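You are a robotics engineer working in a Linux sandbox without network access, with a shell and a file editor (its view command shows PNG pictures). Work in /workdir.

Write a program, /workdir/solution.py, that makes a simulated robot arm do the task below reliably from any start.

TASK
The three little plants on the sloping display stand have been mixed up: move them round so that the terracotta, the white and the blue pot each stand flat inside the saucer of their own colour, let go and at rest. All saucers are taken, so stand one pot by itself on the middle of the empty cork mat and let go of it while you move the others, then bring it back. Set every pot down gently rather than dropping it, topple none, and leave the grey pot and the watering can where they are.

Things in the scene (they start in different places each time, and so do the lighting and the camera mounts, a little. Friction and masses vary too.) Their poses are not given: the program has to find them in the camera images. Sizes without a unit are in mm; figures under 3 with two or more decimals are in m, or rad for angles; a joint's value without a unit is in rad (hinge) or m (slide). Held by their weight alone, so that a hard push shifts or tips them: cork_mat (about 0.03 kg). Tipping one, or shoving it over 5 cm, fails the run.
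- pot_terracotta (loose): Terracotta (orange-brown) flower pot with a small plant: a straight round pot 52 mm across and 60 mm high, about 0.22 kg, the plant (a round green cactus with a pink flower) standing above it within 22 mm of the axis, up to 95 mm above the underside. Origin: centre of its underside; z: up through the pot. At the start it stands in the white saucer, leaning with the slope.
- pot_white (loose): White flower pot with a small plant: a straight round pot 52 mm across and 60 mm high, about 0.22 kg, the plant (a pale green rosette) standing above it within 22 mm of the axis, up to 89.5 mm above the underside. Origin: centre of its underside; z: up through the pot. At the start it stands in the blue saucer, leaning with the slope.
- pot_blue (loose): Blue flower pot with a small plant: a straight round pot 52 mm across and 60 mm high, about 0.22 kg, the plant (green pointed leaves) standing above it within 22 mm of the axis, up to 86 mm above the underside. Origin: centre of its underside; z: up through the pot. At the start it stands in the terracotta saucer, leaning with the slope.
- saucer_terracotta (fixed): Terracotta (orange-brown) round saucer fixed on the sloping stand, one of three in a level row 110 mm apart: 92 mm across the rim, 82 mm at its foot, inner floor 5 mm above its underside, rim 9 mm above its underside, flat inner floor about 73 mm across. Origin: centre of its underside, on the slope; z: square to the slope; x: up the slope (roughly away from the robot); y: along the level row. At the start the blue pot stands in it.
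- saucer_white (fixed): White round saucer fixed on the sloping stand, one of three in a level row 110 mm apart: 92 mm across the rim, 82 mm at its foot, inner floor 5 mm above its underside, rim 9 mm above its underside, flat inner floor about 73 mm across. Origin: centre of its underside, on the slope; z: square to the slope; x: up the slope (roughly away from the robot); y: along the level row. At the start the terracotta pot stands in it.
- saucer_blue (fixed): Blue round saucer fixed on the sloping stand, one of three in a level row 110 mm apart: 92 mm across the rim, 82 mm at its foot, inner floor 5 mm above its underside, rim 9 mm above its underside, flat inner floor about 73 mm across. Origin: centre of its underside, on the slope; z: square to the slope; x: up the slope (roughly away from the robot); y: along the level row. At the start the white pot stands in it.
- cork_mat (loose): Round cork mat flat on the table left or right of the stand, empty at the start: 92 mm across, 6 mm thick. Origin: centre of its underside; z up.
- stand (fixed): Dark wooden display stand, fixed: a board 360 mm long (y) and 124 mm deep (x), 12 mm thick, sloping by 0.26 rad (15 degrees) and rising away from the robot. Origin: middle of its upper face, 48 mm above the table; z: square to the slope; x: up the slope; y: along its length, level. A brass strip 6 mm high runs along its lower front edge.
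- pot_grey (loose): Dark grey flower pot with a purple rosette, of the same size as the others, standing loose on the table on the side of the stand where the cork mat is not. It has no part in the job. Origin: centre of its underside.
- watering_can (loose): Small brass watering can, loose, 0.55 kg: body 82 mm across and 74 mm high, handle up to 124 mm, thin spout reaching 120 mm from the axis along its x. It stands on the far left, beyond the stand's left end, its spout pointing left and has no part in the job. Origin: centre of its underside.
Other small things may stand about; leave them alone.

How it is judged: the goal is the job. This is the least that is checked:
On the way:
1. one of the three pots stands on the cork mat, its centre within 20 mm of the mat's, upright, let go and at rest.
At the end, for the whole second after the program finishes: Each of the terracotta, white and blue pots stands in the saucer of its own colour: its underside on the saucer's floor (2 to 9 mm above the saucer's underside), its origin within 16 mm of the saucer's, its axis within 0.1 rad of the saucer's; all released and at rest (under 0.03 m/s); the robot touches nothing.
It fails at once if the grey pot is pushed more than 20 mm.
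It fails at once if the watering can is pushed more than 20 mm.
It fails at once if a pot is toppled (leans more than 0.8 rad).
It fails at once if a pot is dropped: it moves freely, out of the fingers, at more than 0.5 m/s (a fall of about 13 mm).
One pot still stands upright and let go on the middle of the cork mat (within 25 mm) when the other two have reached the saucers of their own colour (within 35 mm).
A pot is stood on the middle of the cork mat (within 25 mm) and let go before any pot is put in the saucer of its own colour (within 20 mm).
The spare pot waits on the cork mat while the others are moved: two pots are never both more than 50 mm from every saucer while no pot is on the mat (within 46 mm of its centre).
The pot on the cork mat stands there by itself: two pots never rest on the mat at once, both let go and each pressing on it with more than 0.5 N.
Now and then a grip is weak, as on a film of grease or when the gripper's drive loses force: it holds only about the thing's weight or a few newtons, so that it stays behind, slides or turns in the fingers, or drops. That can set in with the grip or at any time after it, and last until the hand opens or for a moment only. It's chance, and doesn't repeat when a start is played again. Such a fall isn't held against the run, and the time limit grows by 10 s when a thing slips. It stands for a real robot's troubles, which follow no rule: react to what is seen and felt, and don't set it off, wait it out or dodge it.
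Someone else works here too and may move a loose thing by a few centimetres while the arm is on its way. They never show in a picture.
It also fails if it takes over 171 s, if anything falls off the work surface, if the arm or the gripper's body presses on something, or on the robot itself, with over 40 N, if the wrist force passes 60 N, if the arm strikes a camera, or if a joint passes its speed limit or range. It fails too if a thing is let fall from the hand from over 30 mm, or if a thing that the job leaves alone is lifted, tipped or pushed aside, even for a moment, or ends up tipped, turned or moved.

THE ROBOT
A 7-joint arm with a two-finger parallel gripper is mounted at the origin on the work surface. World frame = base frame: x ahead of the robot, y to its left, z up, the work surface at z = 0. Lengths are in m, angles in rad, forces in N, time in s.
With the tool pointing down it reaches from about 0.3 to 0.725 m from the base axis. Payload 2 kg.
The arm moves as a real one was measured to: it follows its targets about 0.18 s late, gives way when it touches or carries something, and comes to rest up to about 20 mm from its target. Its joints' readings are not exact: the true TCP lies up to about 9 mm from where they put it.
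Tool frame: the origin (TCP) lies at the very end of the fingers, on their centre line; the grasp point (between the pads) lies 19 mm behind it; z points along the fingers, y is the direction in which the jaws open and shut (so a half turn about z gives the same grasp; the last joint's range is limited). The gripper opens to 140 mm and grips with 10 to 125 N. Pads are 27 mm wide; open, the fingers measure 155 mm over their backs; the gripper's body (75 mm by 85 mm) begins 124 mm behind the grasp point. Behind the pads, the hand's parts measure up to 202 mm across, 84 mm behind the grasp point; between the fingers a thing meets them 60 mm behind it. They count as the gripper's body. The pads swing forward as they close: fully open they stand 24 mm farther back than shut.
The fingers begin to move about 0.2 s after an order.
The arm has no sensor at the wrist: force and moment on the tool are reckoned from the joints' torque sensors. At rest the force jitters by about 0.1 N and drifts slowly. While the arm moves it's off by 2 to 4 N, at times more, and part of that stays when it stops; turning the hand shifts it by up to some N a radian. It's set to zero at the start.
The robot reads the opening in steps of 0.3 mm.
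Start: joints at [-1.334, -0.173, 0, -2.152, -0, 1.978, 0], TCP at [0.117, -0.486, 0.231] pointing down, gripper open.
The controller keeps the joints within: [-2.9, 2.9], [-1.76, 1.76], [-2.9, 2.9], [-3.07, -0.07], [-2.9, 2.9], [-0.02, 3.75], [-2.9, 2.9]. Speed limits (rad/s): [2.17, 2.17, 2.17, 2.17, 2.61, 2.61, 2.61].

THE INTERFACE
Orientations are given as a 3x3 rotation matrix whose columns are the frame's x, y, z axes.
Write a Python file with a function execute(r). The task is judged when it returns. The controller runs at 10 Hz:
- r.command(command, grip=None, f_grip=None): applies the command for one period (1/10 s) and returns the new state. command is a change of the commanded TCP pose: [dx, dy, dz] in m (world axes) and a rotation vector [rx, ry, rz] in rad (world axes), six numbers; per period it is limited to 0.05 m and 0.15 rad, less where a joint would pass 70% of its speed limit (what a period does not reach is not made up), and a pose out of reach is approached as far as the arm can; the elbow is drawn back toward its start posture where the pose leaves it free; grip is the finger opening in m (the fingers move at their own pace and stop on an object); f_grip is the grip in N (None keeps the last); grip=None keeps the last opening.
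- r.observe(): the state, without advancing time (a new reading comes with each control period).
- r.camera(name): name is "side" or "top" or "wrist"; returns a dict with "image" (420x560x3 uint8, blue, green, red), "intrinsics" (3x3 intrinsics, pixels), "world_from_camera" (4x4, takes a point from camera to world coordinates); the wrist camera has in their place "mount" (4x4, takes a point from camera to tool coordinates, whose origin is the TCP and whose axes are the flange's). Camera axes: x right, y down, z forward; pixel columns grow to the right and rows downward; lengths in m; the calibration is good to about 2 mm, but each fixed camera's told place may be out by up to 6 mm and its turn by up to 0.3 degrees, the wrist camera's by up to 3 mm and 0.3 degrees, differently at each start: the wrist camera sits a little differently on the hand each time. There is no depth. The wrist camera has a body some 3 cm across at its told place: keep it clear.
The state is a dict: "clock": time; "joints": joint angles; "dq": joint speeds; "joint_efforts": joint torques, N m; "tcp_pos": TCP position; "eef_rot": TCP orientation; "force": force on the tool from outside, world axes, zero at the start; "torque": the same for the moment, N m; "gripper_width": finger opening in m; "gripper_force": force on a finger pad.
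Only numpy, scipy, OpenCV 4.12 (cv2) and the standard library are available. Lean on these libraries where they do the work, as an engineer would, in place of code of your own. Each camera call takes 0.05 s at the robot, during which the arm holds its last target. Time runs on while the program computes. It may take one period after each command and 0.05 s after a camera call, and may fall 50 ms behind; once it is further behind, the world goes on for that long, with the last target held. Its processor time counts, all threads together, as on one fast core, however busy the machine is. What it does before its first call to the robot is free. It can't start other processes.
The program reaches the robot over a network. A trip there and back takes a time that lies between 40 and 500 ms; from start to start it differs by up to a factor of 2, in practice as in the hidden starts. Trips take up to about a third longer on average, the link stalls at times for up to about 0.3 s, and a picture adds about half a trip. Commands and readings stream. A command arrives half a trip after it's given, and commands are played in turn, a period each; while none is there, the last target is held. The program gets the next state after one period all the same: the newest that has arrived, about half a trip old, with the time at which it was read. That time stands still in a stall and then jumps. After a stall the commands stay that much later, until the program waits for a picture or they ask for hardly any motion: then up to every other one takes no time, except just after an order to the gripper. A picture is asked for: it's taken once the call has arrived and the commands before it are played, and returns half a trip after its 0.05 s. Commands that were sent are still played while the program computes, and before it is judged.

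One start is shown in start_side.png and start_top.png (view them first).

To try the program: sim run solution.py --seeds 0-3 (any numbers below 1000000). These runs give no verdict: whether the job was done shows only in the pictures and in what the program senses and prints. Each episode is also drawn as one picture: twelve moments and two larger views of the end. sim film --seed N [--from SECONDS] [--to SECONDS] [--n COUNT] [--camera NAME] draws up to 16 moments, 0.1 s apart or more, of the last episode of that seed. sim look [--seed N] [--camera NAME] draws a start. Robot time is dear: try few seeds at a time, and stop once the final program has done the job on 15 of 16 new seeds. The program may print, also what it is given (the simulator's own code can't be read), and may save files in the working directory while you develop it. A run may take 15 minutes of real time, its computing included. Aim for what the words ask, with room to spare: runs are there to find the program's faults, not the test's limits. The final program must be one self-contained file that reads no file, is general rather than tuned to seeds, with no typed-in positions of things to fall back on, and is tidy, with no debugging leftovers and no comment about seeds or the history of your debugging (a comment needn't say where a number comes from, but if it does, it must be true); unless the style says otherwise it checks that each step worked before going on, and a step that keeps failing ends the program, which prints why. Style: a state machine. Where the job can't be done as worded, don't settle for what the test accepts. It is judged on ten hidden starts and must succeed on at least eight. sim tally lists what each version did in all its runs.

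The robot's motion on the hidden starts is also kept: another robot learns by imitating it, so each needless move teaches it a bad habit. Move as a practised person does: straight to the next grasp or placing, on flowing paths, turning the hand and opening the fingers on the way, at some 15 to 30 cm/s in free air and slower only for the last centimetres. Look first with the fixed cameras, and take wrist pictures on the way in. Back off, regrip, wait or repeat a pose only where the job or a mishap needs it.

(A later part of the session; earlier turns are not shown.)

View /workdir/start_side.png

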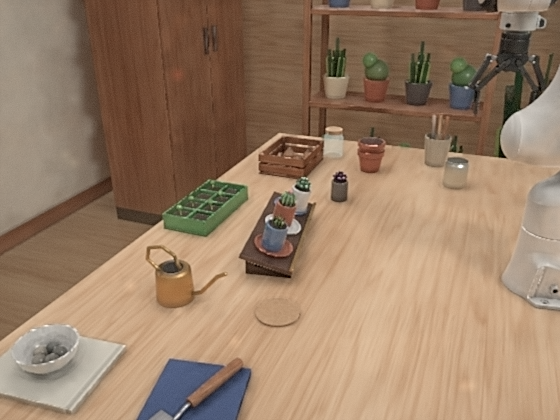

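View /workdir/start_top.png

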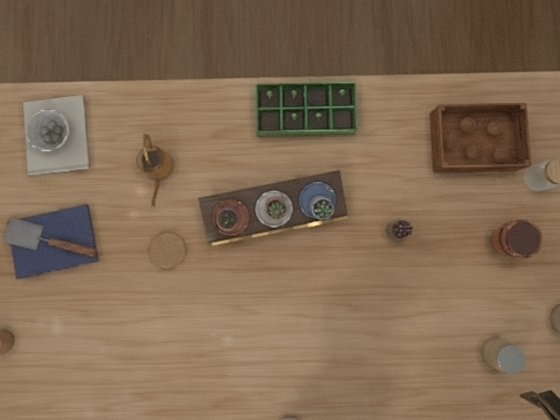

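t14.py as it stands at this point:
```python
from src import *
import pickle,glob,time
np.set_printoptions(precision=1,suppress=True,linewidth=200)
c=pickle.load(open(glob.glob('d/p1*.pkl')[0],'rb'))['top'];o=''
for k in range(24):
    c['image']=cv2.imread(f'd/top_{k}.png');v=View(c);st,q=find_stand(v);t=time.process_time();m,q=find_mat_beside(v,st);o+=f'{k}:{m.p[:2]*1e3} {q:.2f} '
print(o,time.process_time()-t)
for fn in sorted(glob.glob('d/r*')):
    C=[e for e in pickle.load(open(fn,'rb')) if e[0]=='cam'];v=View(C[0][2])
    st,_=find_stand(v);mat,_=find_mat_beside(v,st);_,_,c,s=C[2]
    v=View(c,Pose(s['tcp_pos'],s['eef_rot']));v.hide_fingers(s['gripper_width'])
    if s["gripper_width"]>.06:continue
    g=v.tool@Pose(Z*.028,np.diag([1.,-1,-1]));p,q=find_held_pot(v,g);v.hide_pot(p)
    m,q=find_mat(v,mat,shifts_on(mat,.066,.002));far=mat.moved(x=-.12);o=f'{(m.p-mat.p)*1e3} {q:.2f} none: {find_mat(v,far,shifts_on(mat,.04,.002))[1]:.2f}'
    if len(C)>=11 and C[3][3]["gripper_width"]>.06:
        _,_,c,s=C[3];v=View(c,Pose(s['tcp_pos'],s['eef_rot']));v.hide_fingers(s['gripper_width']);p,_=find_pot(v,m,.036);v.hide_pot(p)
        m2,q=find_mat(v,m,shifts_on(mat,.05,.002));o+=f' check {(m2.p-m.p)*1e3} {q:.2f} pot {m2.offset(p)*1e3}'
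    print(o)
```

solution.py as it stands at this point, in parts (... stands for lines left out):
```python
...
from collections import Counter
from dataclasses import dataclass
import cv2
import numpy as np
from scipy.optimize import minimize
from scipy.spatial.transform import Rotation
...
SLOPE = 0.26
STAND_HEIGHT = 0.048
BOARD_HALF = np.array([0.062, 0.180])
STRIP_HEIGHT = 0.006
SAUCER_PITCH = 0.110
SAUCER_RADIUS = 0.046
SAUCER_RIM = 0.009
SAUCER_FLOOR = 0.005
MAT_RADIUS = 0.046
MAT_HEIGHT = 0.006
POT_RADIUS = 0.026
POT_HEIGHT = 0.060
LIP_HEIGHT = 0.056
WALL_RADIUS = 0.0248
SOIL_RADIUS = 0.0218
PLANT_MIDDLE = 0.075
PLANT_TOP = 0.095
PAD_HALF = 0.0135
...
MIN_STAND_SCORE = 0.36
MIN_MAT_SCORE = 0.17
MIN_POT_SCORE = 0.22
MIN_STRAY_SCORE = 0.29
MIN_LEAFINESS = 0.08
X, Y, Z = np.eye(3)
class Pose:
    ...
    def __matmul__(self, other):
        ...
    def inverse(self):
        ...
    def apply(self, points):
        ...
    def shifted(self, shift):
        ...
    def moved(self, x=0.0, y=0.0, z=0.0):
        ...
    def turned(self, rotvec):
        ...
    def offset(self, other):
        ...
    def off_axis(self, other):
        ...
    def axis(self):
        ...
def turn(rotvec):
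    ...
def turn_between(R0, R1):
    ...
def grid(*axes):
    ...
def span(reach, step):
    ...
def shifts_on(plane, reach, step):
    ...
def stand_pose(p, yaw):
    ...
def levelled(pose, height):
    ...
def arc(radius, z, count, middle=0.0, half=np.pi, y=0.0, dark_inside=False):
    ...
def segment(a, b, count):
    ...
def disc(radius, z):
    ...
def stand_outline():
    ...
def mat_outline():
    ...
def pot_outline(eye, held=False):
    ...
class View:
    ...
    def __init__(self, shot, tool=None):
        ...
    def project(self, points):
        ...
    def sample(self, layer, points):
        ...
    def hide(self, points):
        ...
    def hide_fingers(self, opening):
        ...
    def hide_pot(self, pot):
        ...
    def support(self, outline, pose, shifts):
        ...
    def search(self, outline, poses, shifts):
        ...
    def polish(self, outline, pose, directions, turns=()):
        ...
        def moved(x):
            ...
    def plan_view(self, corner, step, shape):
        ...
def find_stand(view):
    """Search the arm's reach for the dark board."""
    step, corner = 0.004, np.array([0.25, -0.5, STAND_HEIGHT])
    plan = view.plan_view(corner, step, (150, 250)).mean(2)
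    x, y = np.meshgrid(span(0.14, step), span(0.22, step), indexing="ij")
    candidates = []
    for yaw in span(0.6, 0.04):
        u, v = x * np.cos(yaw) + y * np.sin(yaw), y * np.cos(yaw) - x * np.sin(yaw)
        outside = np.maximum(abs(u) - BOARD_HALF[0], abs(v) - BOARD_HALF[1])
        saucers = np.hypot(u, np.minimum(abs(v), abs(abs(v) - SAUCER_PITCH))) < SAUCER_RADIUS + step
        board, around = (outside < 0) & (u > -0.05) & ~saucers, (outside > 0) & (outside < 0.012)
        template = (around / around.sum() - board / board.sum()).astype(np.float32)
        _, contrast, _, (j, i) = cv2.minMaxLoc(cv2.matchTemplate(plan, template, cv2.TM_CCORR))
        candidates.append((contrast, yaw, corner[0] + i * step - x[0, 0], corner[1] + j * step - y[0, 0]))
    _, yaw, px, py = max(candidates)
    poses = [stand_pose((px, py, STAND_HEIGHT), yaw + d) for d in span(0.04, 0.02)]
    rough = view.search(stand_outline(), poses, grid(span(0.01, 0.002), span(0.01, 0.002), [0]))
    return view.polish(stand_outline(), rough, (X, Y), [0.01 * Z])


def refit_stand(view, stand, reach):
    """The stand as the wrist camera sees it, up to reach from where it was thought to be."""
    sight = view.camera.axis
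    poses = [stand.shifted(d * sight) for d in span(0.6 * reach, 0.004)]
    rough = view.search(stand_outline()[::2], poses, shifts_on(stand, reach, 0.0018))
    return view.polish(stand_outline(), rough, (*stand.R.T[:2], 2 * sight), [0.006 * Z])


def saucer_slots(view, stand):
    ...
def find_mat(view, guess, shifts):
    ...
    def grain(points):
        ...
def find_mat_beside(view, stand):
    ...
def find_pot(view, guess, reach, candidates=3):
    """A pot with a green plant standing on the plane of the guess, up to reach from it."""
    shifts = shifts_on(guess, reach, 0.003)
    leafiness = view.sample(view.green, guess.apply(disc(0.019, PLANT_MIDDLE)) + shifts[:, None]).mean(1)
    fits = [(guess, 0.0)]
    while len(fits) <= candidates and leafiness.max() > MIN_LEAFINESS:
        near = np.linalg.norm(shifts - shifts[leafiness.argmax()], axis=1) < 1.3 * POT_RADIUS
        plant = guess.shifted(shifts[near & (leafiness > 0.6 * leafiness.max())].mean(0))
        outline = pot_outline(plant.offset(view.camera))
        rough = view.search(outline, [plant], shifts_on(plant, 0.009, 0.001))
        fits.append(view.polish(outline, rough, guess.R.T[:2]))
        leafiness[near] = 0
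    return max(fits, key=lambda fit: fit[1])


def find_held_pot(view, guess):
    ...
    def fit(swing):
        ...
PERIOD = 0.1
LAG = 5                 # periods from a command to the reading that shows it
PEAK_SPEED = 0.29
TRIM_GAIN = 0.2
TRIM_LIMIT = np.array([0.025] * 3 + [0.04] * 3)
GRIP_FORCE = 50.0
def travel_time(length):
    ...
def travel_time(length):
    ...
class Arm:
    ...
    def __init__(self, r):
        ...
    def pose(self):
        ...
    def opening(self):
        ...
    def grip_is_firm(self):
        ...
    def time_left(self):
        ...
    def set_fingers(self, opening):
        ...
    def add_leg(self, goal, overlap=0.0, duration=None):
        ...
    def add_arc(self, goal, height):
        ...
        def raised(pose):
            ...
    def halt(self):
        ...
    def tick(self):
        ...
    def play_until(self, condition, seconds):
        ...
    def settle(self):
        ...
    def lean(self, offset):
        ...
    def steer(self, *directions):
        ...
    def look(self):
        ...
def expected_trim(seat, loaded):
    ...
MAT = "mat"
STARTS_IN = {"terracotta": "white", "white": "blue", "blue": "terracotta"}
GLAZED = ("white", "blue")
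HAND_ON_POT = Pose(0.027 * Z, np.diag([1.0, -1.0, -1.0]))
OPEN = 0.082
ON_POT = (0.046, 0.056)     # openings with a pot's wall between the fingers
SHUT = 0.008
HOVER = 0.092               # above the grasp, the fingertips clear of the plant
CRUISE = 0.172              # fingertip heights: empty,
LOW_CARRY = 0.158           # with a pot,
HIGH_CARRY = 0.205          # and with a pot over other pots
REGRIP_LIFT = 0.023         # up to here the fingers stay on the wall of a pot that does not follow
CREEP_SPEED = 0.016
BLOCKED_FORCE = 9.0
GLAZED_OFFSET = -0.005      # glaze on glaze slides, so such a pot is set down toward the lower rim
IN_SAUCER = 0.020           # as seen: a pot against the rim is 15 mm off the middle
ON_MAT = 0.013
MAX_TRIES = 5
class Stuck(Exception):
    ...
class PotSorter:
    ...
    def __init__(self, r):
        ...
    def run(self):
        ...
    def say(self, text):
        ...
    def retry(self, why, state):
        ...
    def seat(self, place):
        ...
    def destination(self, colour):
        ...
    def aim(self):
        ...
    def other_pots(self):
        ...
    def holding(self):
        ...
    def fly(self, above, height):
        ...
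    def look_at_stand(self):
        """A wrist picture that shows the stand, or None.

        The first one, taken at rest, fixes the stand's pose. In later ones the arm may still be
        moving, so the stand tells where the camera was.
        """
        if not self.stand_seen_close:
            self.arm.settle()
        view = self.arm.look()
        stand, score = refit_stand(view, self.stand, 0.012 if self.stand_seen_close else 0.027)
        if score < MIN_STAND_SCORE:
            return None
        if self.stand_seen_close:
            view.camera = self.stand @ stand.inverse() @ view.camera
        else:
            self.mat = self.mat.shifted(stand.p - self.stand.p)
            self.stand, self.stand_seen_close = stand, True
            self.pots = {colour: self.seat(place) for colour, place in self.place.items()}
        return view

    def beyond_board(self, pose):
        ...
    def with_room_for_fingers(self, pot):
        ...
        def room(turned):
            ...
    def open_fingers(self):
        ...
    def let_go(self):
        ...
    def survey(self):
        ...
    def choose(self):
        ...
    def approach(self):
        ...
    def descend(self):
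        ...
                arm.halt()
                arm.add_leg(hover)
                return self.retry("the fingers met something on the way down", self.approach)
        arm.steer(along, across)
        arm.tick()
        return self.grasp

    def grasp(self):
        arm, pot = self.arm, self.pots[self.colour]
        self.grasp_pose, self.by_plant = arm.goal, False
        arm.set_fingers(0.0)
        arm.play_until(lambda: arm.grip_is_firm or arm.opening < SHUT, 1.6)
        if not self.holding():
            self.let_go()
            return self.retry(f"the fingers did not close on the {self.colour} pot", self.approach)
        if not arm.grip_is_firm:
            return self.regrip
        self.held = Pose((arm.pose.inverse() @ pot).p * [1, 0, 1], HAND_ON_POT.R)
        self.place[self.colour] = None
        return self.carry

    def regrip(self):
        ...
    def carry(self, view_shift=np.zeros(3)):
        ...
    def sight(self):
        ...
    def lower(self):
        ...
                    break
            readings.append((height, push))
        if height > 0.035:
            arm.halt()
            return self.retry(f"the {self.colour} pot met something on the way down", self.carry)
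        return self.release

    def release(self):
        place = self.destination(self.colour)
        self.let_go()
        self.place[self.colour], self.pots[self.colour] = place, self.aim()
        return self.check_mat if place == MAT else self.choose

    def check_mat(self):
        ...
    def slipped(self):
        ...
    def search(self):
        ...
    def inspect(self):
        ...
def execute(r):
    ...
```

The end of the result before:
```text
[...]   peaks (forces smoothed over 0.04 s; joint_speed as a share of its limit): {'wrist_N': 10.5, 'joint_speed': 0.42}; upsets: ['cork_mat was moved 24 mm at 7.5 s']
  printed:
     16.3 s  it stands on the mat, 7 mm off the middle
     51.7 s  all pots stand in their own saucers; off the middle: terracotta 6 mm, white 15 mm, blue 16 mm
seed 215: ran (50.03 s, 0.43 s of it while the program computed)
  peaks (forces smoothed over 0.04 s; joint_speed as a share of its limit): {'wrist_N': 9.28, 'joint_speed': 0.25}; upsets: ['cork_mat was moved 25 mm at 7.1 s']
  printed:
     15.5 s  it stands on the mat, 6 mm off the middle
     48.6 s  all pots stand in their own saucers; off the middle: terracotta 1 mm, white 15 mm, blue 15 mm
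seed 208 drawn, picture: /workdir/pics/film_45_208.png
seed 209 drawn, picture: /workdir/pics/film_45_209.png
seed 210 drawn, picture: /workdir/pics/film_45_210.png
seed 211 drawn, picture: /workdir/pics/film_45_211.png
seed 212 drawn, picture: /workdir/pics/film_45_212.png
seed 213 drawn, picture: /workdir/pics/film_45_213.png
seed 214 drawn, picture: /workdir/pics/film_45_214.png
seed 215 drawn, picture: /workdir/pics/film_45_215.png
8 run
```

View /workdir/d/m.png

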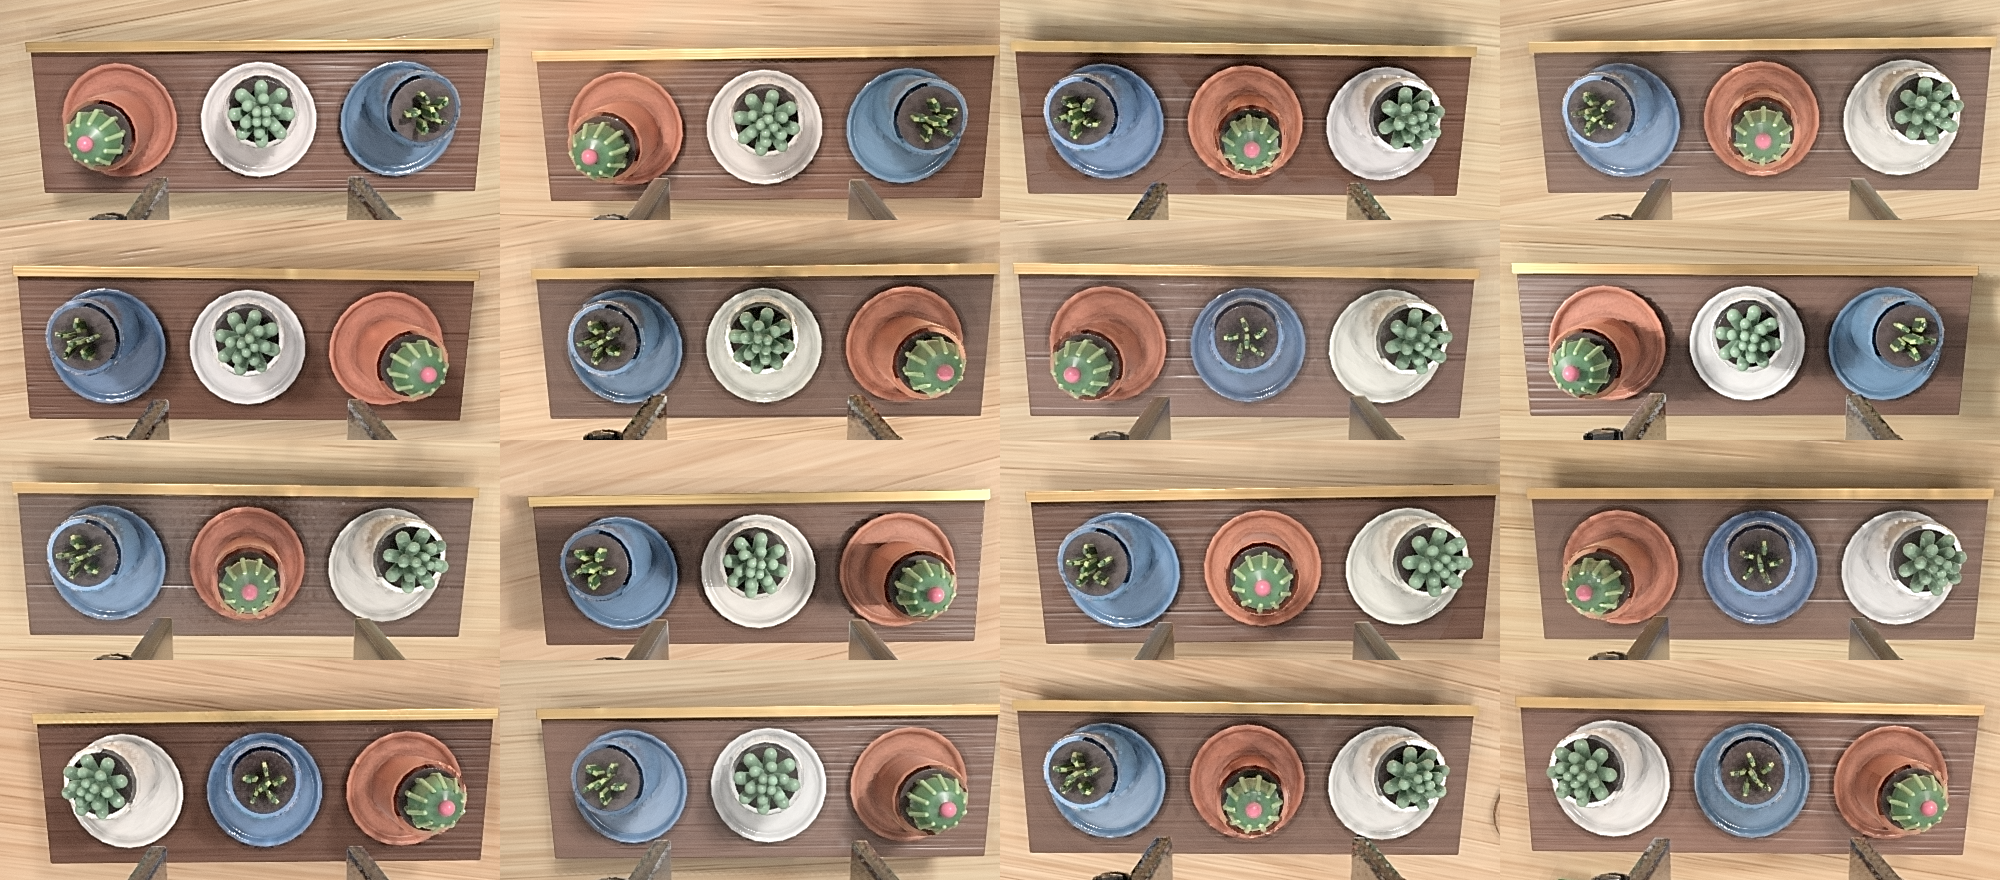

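```bash
cd /workdir; cat src.py rec.py > dev.py; sim run dev.py --seeds 209-209 | tail -22; f=$(ls -t d/r*|head -1); cat > t18.py <<E
from src import *
import pickle
np.set_printoptions(precision=1,suppress=True)
C=[e for e in pickle.load(open('$f','rb')) if e[0]=='cam'];v=View(C[0][2]);st,_=find_stand(v);sl=saucer_slots(v,st);I=[]
for _,_,c,s in C[10:13]:
    v=View(c,Pose(s['tcp_pos'],s['eef_rot']));v.hide_fingers(s['gripper_width']);st,_=refit_stand(v,st,.027);g=st.moved(0,sl['terracotta']*.11,.005)
    for n in(1,3):p,q=find_pot(v,g,.036,n);print(n,g.offset(p)*1e3,q)
    U=v.project(p.apply(pot_outline(p.offset(v.camera))[:,:3]))*4+1.5;m=U.mean(0).astype(int)
    for im in(c['image'],np.maximum(c['image']//2,(v.green[...,None]*255).astype(np.uint8))):
        im=cv2.resize(im,None,fx=4,fy=4,interpolation=cv2.INTER_CUBIC)
        for u in U:cv2.circle(im,tuple(np.round(u).astype(int)),2,(0,255,255),-1)
        I.append(im[m[1]-300:m[1]+300,m[0]-300:m[0]+300])
cv2.imwrite('d/m.png',np.hstack(I[:4]))
E
python3 t18.py
```

View /workdir/d/m.png

```text
            contact [ 1.1  0.5 -0.7] -12 [-0.2 -0.3  0.5  0.2  0.4  3.8  3.3]
     26.6 s  taking the terracotta pot to its saucer
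            stand [ 3.   3.7 -1.4] 0.69
            pot [-8.8  0.4  0. ] 0.34
            grasp [ 4.3  0.1 28.7] 0.049248 50.77269986773899
            held [ 2.3 -1.  -0. ] 0.0 0.49
            stand [ 1.1  2.  -4.3] 0.7
            contact [ 1.6  0.7 -0.4] -10 [ 0.1  0.5 -0.1 -0.1 -0.7  4.5  4.6]
     35.8 s  taking the white pot to its saucer
            pot [2.3 1.5 0. ] 0.47
            grasp [ 0.7  0.4 28.2] 0.049248 49.97738276618293
            held [-1.5 -0.8 -0.6] 0.0 0.49
            stand [-0.5 -0.8 -7.9] 0.58
            contact [ 1.5  0.  -0.3] -14 [-0.7  0.   0.3  0.4  0.1  3.5  3.7]
            stand [0.3 0.4 2.1] 0.67
            final terracotta [1.2 1.2 0. ] 0.25
            final white [-15.2  -1.8   0. ] 0.41
            final blue [-15.6  -1.9  -0. ] 0.46
     49.6 s  all pots stand in their own saucers; off the middle: terracotta 2 mm, white 15 mm, blue 16 mm
    LOG /workdir/d/r1799223454543.pkl
seed 209 drawn, picture: /workdir/pics/film_46_209.png
1 run
1 [ 1.   1.1 -0. ] 0.2510535612442654
3 [ 1.   1.1 -0. ] 0.2510535612442654
```

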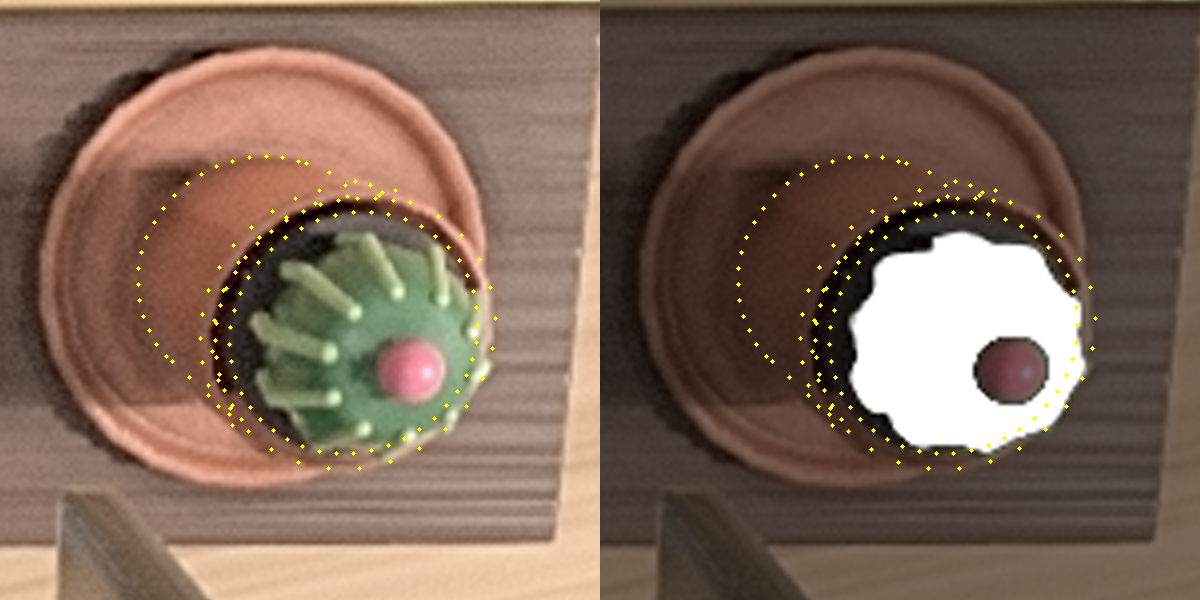

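```bash
cd /workdir; cp src.py src_prev.py; python3 - <<'E'
s=open('src.py').read()
def rep(a,b):
    global s
    assert s.count(a)==1,a
    s=s.replace(a,b)
rep('''        near = np.linalg.norm(shifts - shifts[leafiness.argmax()], axis=1) < 1.3 * POT_RADIUS
        plant = guess.shifted(shifts[near & (leafiness > 0.6 * leafiness.max())].mean(0))
''','''        near = np.linalg.norm(shifts - shifts[leafiness.argmax()], axis=1) < 1.9 * POT_RADIUS
        plant = guess.shifted(shifts[near & (leafiness > 0.6 * leafiness.max())].mean(0))
''')
open('src.py','w').write(s)
E
cat > t19.py <<'E'
import src_prev as A, src as B
from src import *
import pickle,glob
np.set_printoptions(precision=2,suppress=True,linewidth=200)
rows=[]
for fn in sorted(glob.glob('d/r*')):
    C=[e for e in pickle.load(open(fn,'rb')) if e[0]=='cam'];st,_=find_stand(View(C[0][2]))
    for _,n,c,s in C[1:]:
        if s['gripper_width']<.06 or abs(st.offset(Pose(s['tcp_pos'],0))[1])>.14:continue
        v=View(c,Pose(s['tcp_pos'],s['eef_rot']));v.hide_fingers(s['gripper_width']);S,q=refit_stand(v,st,.027)
        for k in(-1,0,1):
            g=S.moved(0,k*.11,.005)
            if abs(v.tool.offset(g)[1])>.14:continue
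            rec=[]
            for M in(A,B):
                allf=[];op=v.polish
                def pol(*a):r=op(*a);allf.append(r);return r
                v.polish=pol;M.find_pot(v,g,.036);del v.polish;rec.append(allf)
            if rec[0]:rows.append((rec[0][0][1],max([f[1] for f in rec[0][1:]],default=0),g.off_axis(max(rec[0][1:],key=lambda f:f[1])[0]) if len(rec[0])>1 else 0,rec[1][0][1],len(rec[1]),rec[1][0][0].off_axis(rec[0][0][0])*1e3,g.off_axis(rec[1][0][0])*1e3))
R=np.array(rows);print(len(R),'old: extra candidates',(R[:,1]>0).sum(),'new',(R[:,4]>1).sum(),'max change mm',R[:,5].max(),'max offset',R[:,6].max())
R[:,2]*=1e3;print(R[np.argsort(R[:,0]-R[:,1])[:6]]);print('lowest true',np.sort(R[:,3])[:8])
E
OMP_NUM_THREADS=1 python3 t19.py
```

```text
178 old: extra candidates 146 new 3 max change mm 0.0 max offset 18.1934160951918
[[ 0.34  0.35 20.54  0.34  1.    0.    3.86]
 [ 0.32  0.3  26.69  0.32  1.    0.    9.37]
 [ 0.41  0.38 23.49  0.41  1.    0.    2.44]
 [ 0.38  0.35 20.62  0.38  1.    0.    6.03]
 [ 0.34  0.3  22.11  0.34  1.    0.    8.88]
 [ 0.33  0.28 23.85  0.33  1.    0.   13.24]]
lowest true [0.25 0.29 0.3  0.31 0.31 0.32 0.32 0.32]
```

```bash
cd /workdir; sed -i 's/^MIN_POT_SCORE = .*/MIN_POT_SCORE = 0.19/; s/^MIN_STRAY_SCORE = .*/MIN_STRAY_SCORE = 0.25/' src.py
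python3 - <<'E'
s=open('/workdir/src.py').read()
a="    def grasp(self):\n"
s=s.replace(a,a+'        """Close the fingers and check that they hold the pot firmly."""\n')
a="    def release(self):\n"
s=s.replace(a,a+'        """Let go of the pot where it stands."""\n')
open('/workdir/src.py','w').write(s)
E
grep -v '#DEV' src.py > solution.py; sim run solution.py --seeds 300-307 | tee d/g1.txt | grep -v -e taking -e printed -e drawn
```

```text
seed 300: ran (51.63 s, 0.52 s of it while the program computed)
  peaks (forces smoothed over 0.04 s; joint_speed as a share of its limit): {'wrist_N': 12.96, 'joint_speed': 0.36}; upsets: ['cork_mat was moved 15 mm at 6.4 s']
     14.8 s  it stands on the mat, 6 mm off the middle
     40.4 s  the grip on the terracotta pot is weak
     50.2 s  all pots stand in their own saucers; off the middle: terracotta 2 mm, white 16 mm, blue 16 mm
seed 301: ran (52.15 s, 0.62 s of it while the program computed)
  peaks (forces smoothed over 0.04 s; joint_speed as a share of its limit): {'wrist_N': 9.85, 'joint_speed': 0.3}; upsets: ['cork_mat was moved 23 mm at 4.6 s']
     14.6 s  it stands on the mat, 7 mm off the middle
     26.8 s  the blue pot is not where it was
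     50.7 s  all pots stand in their own saucers; off the middle: terracotta 1 mm, white 16 mm, blue 15 mm
seed 302: ran (51.47 s, 0.82 s of it while the program computed)
  peaks (forces smoothed over 0.04 s; joint_speed as a share of its limit): {'wrist_N': 9.52, 'joint_speed': 0.3}; upsets: ['cork_mat was moved 35 mm at 5.8 s']
     16.1 s  it stands on the mat, 5 mm off the middle
     49.6 s  the wrist camera does not show the stand
     50.0 s  all pots stand in their own saucers; off the middle: terracotta 7 mm, white 19 mm, blue 13 mm
seed 303: ran (55.33 s, 0.61 s of it while the program computed)
  peaks (forces smoothed over 0.04 s; joint_speed as a share of its limit): {'wrist_N': 11.57, 'joint_speed': 0.27}
     11.0 s  the grip on the blue pot is weak
     18.8 s  it stands on the mat, 4 mm off the middle
     53.9 s  all pots stand in their own saucers; off the middle: terracotta 2 mm, white 16 mm, blue 15 mm
seed 304: ran (51.26 s, 0.52 s of it while the program computed)
  peaks (forces smoothed over 0.04 s; joint_speed as a share of its limit): {'wrist_N': 10.42, 'joint_speed': 0.27}
     16.3 s  it stands on the mat, 4 mm off the middle
     49.8 s  all pots stand in their own saucers; off the middle: terracotta 4 mm, white 15 mm, blue 16 mm
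seed 305: ran (52.93 s, 0.5 s of it while the program computed)
  peaks (forces smoothed over 0.04 s; joint_speed as a share of its limit): {'wrist_N': 9.5, 'joint_speed': 0.25}; upsets: ['cork_mat was moved 32 mm at 5.5 s']
     16.8 s  it stands on the mat, 3 mm off the middle
     51.5 s  all pots stand in their own saucers; off the middle: terracotta 2 mm, white 15 mm, blue 16 mm
seed 306: ran (49.46 s, 0.43 s of it while the program computed)
  peaks (forces smoothed over 0.04 s; joint_speed as a share of its limit): {'wrist_N': 10.37, 'joint_speed': 0.41}; upsets: ['cork_mat was moved 31 mm at 5.1 s']
     15.6 s  it stands on the mat, 3 mm off the middle
     48.0 s  all pots stand in their own saucers; off the middle: terracotta 4 mm, white 15 mm, blue 15 mm
seed 307: ran (52.23 s, 0.57 s of it while the program computed)
  peaks (forces smoothed over 0.04 s; joint_speed as a share of its limit): {'wrist_N': 12.02, 'joint_speed': 0.29}
     15.7 s  it stands on the mat, 4 mm off the middle
     21.9 s  the grip on the blue pot is weak
     50.8 s  all pots stand in their own saucers; off the middle: terracotta 6 mm, white 15 mm, blue 15 mm
8 run
```

```bash
cd /workdir; cat src.py rec.py > dev.py; sim run dev.py --seeds 301-302 | grep -v -e contact -e grasp; python3 - <<'E'
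import cv2,numpy as np
cv2.imwrite('d/m.png',np.vstack([cv2.imread(f)[675:] for f in __import__('glob').glob('pics/film_*_302.png')]))
E
```

View /workdir/d/m.png

```text
seed 301: ran (52.32 s, 0.58 s of it while the program computed)
  peaks (forces smoothed over 0.04 s; joint_speed as a share of its limit): {'wrist_N': 9.33, 'joint_speed': 0.3}; upsets: ['cork_mat was moved 23 mm at 4.5 s']
  printed:
            top [582.2 -26.2  48. ] 0.59 [ 517.8 -315.1    6. ] 0.48
      0.0 s  taking the terracotta pot to the mat
            stand [5.9 1.2 2.7] 0.65
            pot [-17.8  -3.4  -0. ] 0.35
            held [ 4.9 -1.  -3. ] 0.0 0.42
            mat [14.4  8.5  0. ] 0.37
            check [ 2.5 -4.4  0. ] 0.27 [-1.5  0.7  0. ] 0.32
     14.5 s  it stands on the mat, 7 mm off the middle
     14.5 s  taking the white pot to its saucer
            stand [ 1.5  1.4 -0.5] 0.58
            pot [-15.1   4.5  -0. ] 0.4
            held [ 2.5 -0.8  1.1] 0.0 0.45
            stand [ 1.6  1.2 -4.3] 0.54
     24.1 s  taking the blue pot to its saucer
            stand [2.8 0.1 0.1] 0.59
            pot [0. 0. 0.] 0.0
     26.9 s  the blue pot is not where it was
            search [(array([552.5,  78.7,  51.6]), np.float64(0.44), np.float64(-0.05)), (array([562.8,  83.2,   5.7]), np.float64(0.34), np.float64(-0.061))]
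     28.6 s  taking the blue pot to its saucer
            stand [ 2.3  1.4 -0.8] 0.63
            pot [-15.2  -2.7  -0. ] 0.44
            held [ 4.3 -1.  -0.7] 0.0 0.53
            stand [ 1.  -0.2 -4.6] 0.51
     37.0 s  taking the terracotta pot to its saucer
            pot [-0.   0.7  0. ] 0.29
            held [ 2.3 -0.9  1. ] 0.0 0.46
            stand [ 1.1  1.8 -9.7] 0.6
            stand [ 2.2 -2.1  0.8] 0.6
            final terracotta [-3.3  0.2  0. ] 0.35
            final white [-15.   -0.9  -0. ] 0.53
            final blue [-14.9  -0.6   0. ] 0.42
     50.8 s  all pots stand in their own saucers; off the middle: terracotta 3 mm, white 15 mm, blue 15 mm
    LOG /workdir/d/r1799224180189.pkl
seed 302: ran (51.21 s, 0.68 s of it while the program computed)
  peaks (forces smoothed over 0.04 s; joint_speed as a share of its limit): {'wrist_N': 9.59, 'joint_speed': 0.3}; upsets: ['cork_mat was moved 35 mm at 5.8 s']
  printed:
            top [610.    9.8  48. ] 0.43 [525.5 282.9   6. ] 0.49
      0.0 s  taking the white pot to the mat
            stand [12.3  1.2 14.5] 0.38
            pot [-16.3  -2.8  -0. ] 0.41
            held [-0.4 -0.7 -1.1] 0.0 0.43
            mat [-43.   12.6   0. ] 0.44
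            check [ 1.6 -1.   0. ] 0.46 [-2.4  1.9  0. ] 0.42
     16.2 s  it stands on the mat, 5 mm off the middle
     16.2 s  taking the blue pot to its saucer
            stand [ -5.8  -3.6 -10.1] 0.41
            pot [ 2.7 -0.6  0. ] 0.42
            held [-8.4  0.4 -8.5] 0.0 0.53
            stand [-10.    3.7  -4.1] 0.38
     26.1 s  taking the terracotta pot to its saucer
            stand [ -6.5  -7.2 -11.8] 0.51
            pot [5.4 4.2 0. ] 0.27
            held [-14.6  -0.1   3.1] 0.0 0.41
            stand [ -5.3  -5.6 -11.5] 0.39
     35.8 s  taking the white pot to its saucer
            pot [-0.3 -1.   0. ] 0.4
            held [  2.3  -0.  -11.4] 0.0 0.45
            stand [ -9.5  -2.9 -12.9] 0.43
            stand [-2.8  4.1 -8.8] 0.42
            final terracotta [ 6.4 -0.8 -0. ] 0.24
            final white [-18.6  -0.3   0. ] 0.41
            final blue [-12.1   4.9   0. ] 0.48
     49.7 s  all pots stand in their own saucers; off the middle: terracotta 6 mm, white 19 mm, blue 13 mm
    LOG /workdir/d/r1799224163522.pkl
seed 301 drawn, picture: /workdir/pics/film_56_301.png
seed 302 drawn, picture: /workdir/pics/film_56_302.png
2 run
```

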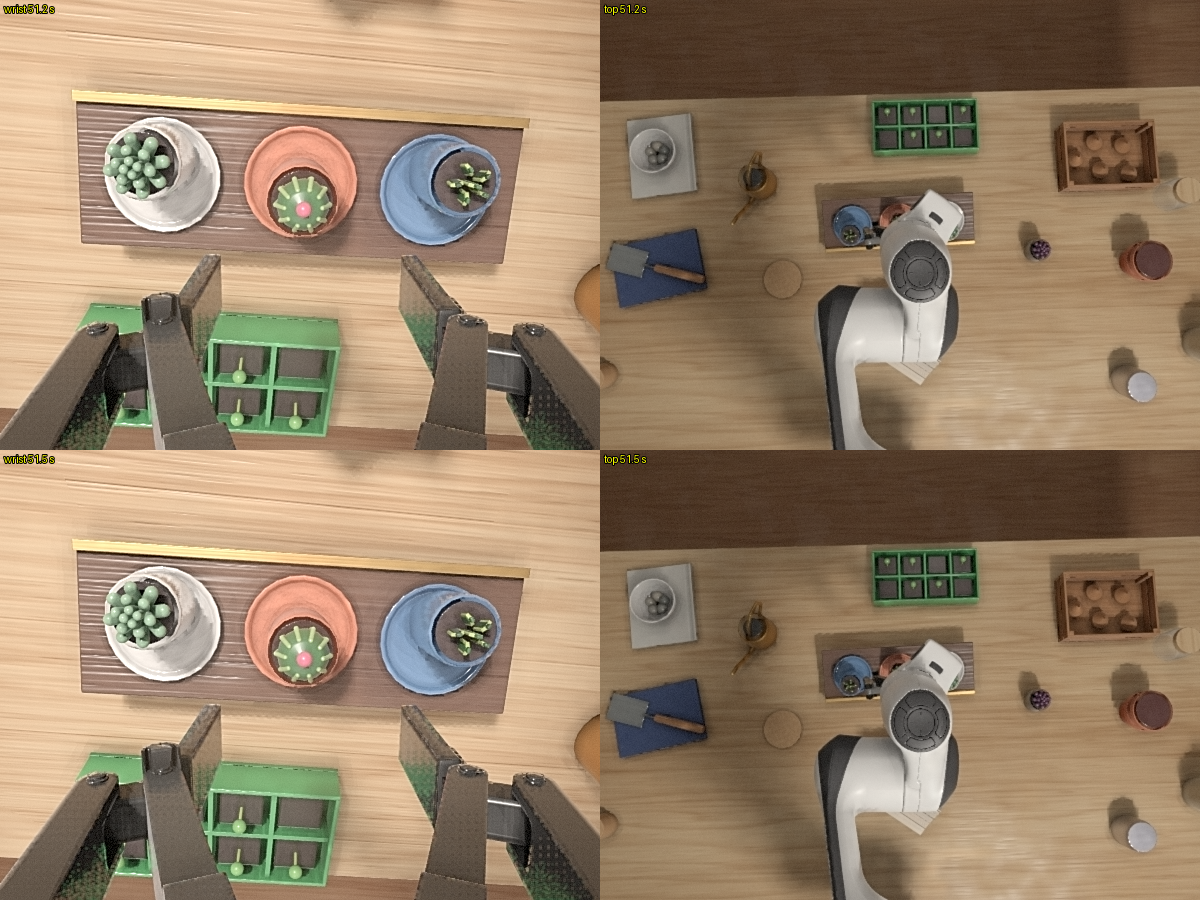

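```bash
cd /workdir; python3 - <<'E'
s=open('src.py').read()
def rep(a,b):
    global s
    assert s.count(a)==1,a
    s=s.replace(a,b)
rep('''    poses = [stand_pose((px, py, STAND_HEIGHT), yaw + d) for d in span(0.04, 0.02)]
    rough = view.search(stand_outline(), poses, grid(span(0.01, 0.002), span(0.01, 0.002), [0]))
''','''    # The board's shadow is dark too, so the edges are searched well round this place.
    poses = [stand_pose((px, py, STAND_HEIGHT), yaw + d) for d in span(0.16, 0.02)]
    rough = view.search(stand_outline()[::2], poses, grid(span(0.025, 0.0025), span(0.025, 0.0025), [0]))
''')
rep('''def refit_stand(view, stand, reach):''','''def refit_stand(view, stand, reach, yaws=(0.0,)):''')
rep('''    poses = [stand.shifted(d * sight) for d in span(0.6 * reach, 0.004)]
''','''    poses = [Pose(stand.p + d * sight, turn(yaw * Z) @ stand.R) for d in span(0.012, 0.004) for yaw in yaws]
''')
rep('''        if not self.stand_seen_close:
            self.arm.settle()
        view = self.arm.look()
        stand, score = refit_stand(view, self.stand, 0.012 if self.stand_seen_close else 0.027)
''','''        if self.stand_seen_close:
            view = self.arm.look()
            stand, score = refit_stand(view, self.stand, 0.012)
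        else:
            self.arm.settle()
            view = self.arm.look()
            stand, score = refit_stand(view, self.stand, 0.027, yaws=span(0.02, 0.02))
''')
open('src.py','w').write(s)
E
for s in $(seq 400 459); do f=$(sim look --seed $s --camera top | awk '{print $2}'); mv $f d/top_$s.png; done
cat > t20.py <<'E'
import src_prev as A
from src import *
import pickle,glob,time
np.set_printoptions(precision=2,suppress=True,linewidth=200)
yw=lambda p:np.arctan2(-p.R[0,1],p.R[1,1])
c=pickle.load(open(glob.glob('d/p1*.pkl')[0],'rb'))['top'];I=[];Q=[]
for k in list(range(24))+list(range(400,460)):
    c['image']=cv2.imread(f'd/top_{k}.png');v=View(c);st,q=find_stand(v);so,qo=A.find_stand(v);m,qm=find_mat_beside(v,st);Q.append((q,qm))
    if abs(yw(st)-yw(so))>.012 or st.off_axis(so)>.004:print('differs',k,q,qo,yw(st)-yw(so))
    if k>=400:
        im=c['image'].copy()
        for P in(st.apply(stand_outline()[144:,:3]),m.apply(arc(.052,0,12)[:,:3])):
            for u in v.project(P):im[int(round(u[1])),int(round(u[0]))]=(0,255,0)
        for col,j in saucer_slots(v,st).items():cv2.putText(im,col[0],tuple(v.project(st.moved(.11,j*.11).p).astype(int).tolist()),0,.5,(0,0,0),1)
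        I.append(im[135:295,120:450])
print(np.min(Q,0));cv2.imwrite('d/m.png',np.vstack([np.hstack(I[i:i+6]) for i in range(0,60,6)]))
L=[];J=[]
for fn in sorted(glob.glob('d/r*')):
    C=[e for e in pickle.load(open(fn,'rb')) if e[0]=='cam'];v=View(C[0][2]);t=time.process_time();st,q0=find_stand(v);t1=time.process_time();sl=saucer_slots(v,st)
    _,_,c,s=C[1];v=View(c,Pose(s['tcp_pos'],s['eef_rot']));v.hide_fingers(s['gripper_width']);t2=time.process_time();S,q=refit_stand(v,st,.027,span(.02,.02));t3=time.process_time();ls=[]
    for _,n,c,s in C[1:]:
        if s['gripper_width']<.06 or abs(st.offset(Pose(s['tcp_pos'],0))[1])>.14:continue
        v=View(c,Pose(s['tcp_pos'],s['eef_rot']));v.hide_fingers(s['gripper_width'])
        for k in(-1,0,1):
            g=S.moved(0,k*.11,.005)
            if abs(v.tool.offset(g)[1])>.14:continue
            l=v.sample(v.green,g.apply(disc(.019,.075))+shifts_on(g,.03,.003)[:,None]).mean(1).max()
            if l<.3:ls.append(l)
            if 0.005<l<.13:u=v.project(g.moved(z=.05).p).astype(int);J.append(cv2.resize(cv2.getRectSubPix(c['image'],(130,130),tuple(u.tolist())),None,fx=3,fy=3))
    print(fn[-10:],'%.2f %.2f'%(q0,q),((S.p-st.p)*1e3).round(),'%.3f'%(yw(S)-yw(st)),'t %.2f %.2f'%(t1-t,t3-t2),np.sort(ls))
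cv2.imwrite('d/m2.png',np.hstack(J[:5]))
E
OMP_NUM_THREADS=1 python3 t20.py
```

View /workdir/d/m.png

View /workdir/d/m2.png

```text
[0.45 0.37]
029083.pkl 0.64 0.59 [ 4. -2.  5.] 0.005 t 0.21 0.39 [0.   0.28]
034526.pkl 0.74 0.65 [ 3. -4.  6.] 0.007 t 0.22 0.43 [0.   0.29 0.3 ]
036223.pkl 0.68 0.55 [ 6. -4.  2.] 0.023 t 0.22 0.43 [0.   0.   0.29]
040081.pkl 0.66 0.62 [ 15. -13.   5.] 0.007 t 0.20 0.41 [0.   0.23 0.24]
587906.pkl 0.75 0.68 [ 9. -1.  2.] 0.002 t 0.21 0.37 [0. 0.]
591404.pkl 0.64 0.60 [10.  0. -0.] 0.002 t 0.19 0.44 [0.]
593086.pkl 0.65 0.62 [ 6. -2. -1.] 0.001 t 0.19 0.38 [0.]
606591.pkl 0.64 0.47 [11. -6. -5.] 0.002 t 0.21 0.40 [0.   0.23]
727144.pkl 0.70 0.63 [ 7.  0. -4.] -0.000 t 0.22 0.43 [0.   0.29 0.29]
735448.pkl 0.72 0.65 [-3. -7.  2.] 0.009 t 0.21 0.42 [0.   0.   0.21]
418434.pkl 0.67 0.60 [ 8. -6.  4.] 0.005 t 0.22 0.43 [0.   0.   0.29]
613582.pkl 0.65 0.62 [15. -3.  5.] -0.004 t 0.20 0.45 [0.   0.26]
784592.pkl 0.61 0.70 [ 3. -9.  7.] 0.006 t 0.20 0.42 [0.]
805168.pkl 0.64 0.63 [  6. -11.   7.] -0.002 t 0.22 0.43 [0.   0.   0.23 0.26]
852107.pkl 0.62 0.62 [10. -9.  6.] 0.002 t 0.20 0.42 [0.   0.23 0.23]
869667.pkl 0.58 0.66 [ 0. -6.  6.] 0.001 t 0.21 0.42 [0.   0.   0.23 0.28]
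166305.pkl 0.57 0.70 [10. -1.  7.] 0.008 t 0.22 0.42 [0.   0.   0.   0.23]
532303.pkl 0.66 0.53 [7. 1. 3.] -0.025 t 0.22 0.43 []
454543.pkl 0.58 0.52 [ 8. -0.  3.] -0.021 t 0.23 0.43 [0.]
163522.pkl 0.60 0.53 [6. 0. 5.] 0.001 t 0.20 0.37 [0.   0.   0.21]
180189.pkl 0.59 0.65 [6. 1. 3.] 0.001 t 0.23 0.43 [0.   0.   0.   0.   0.07 0.08 0.09 0.16]
```

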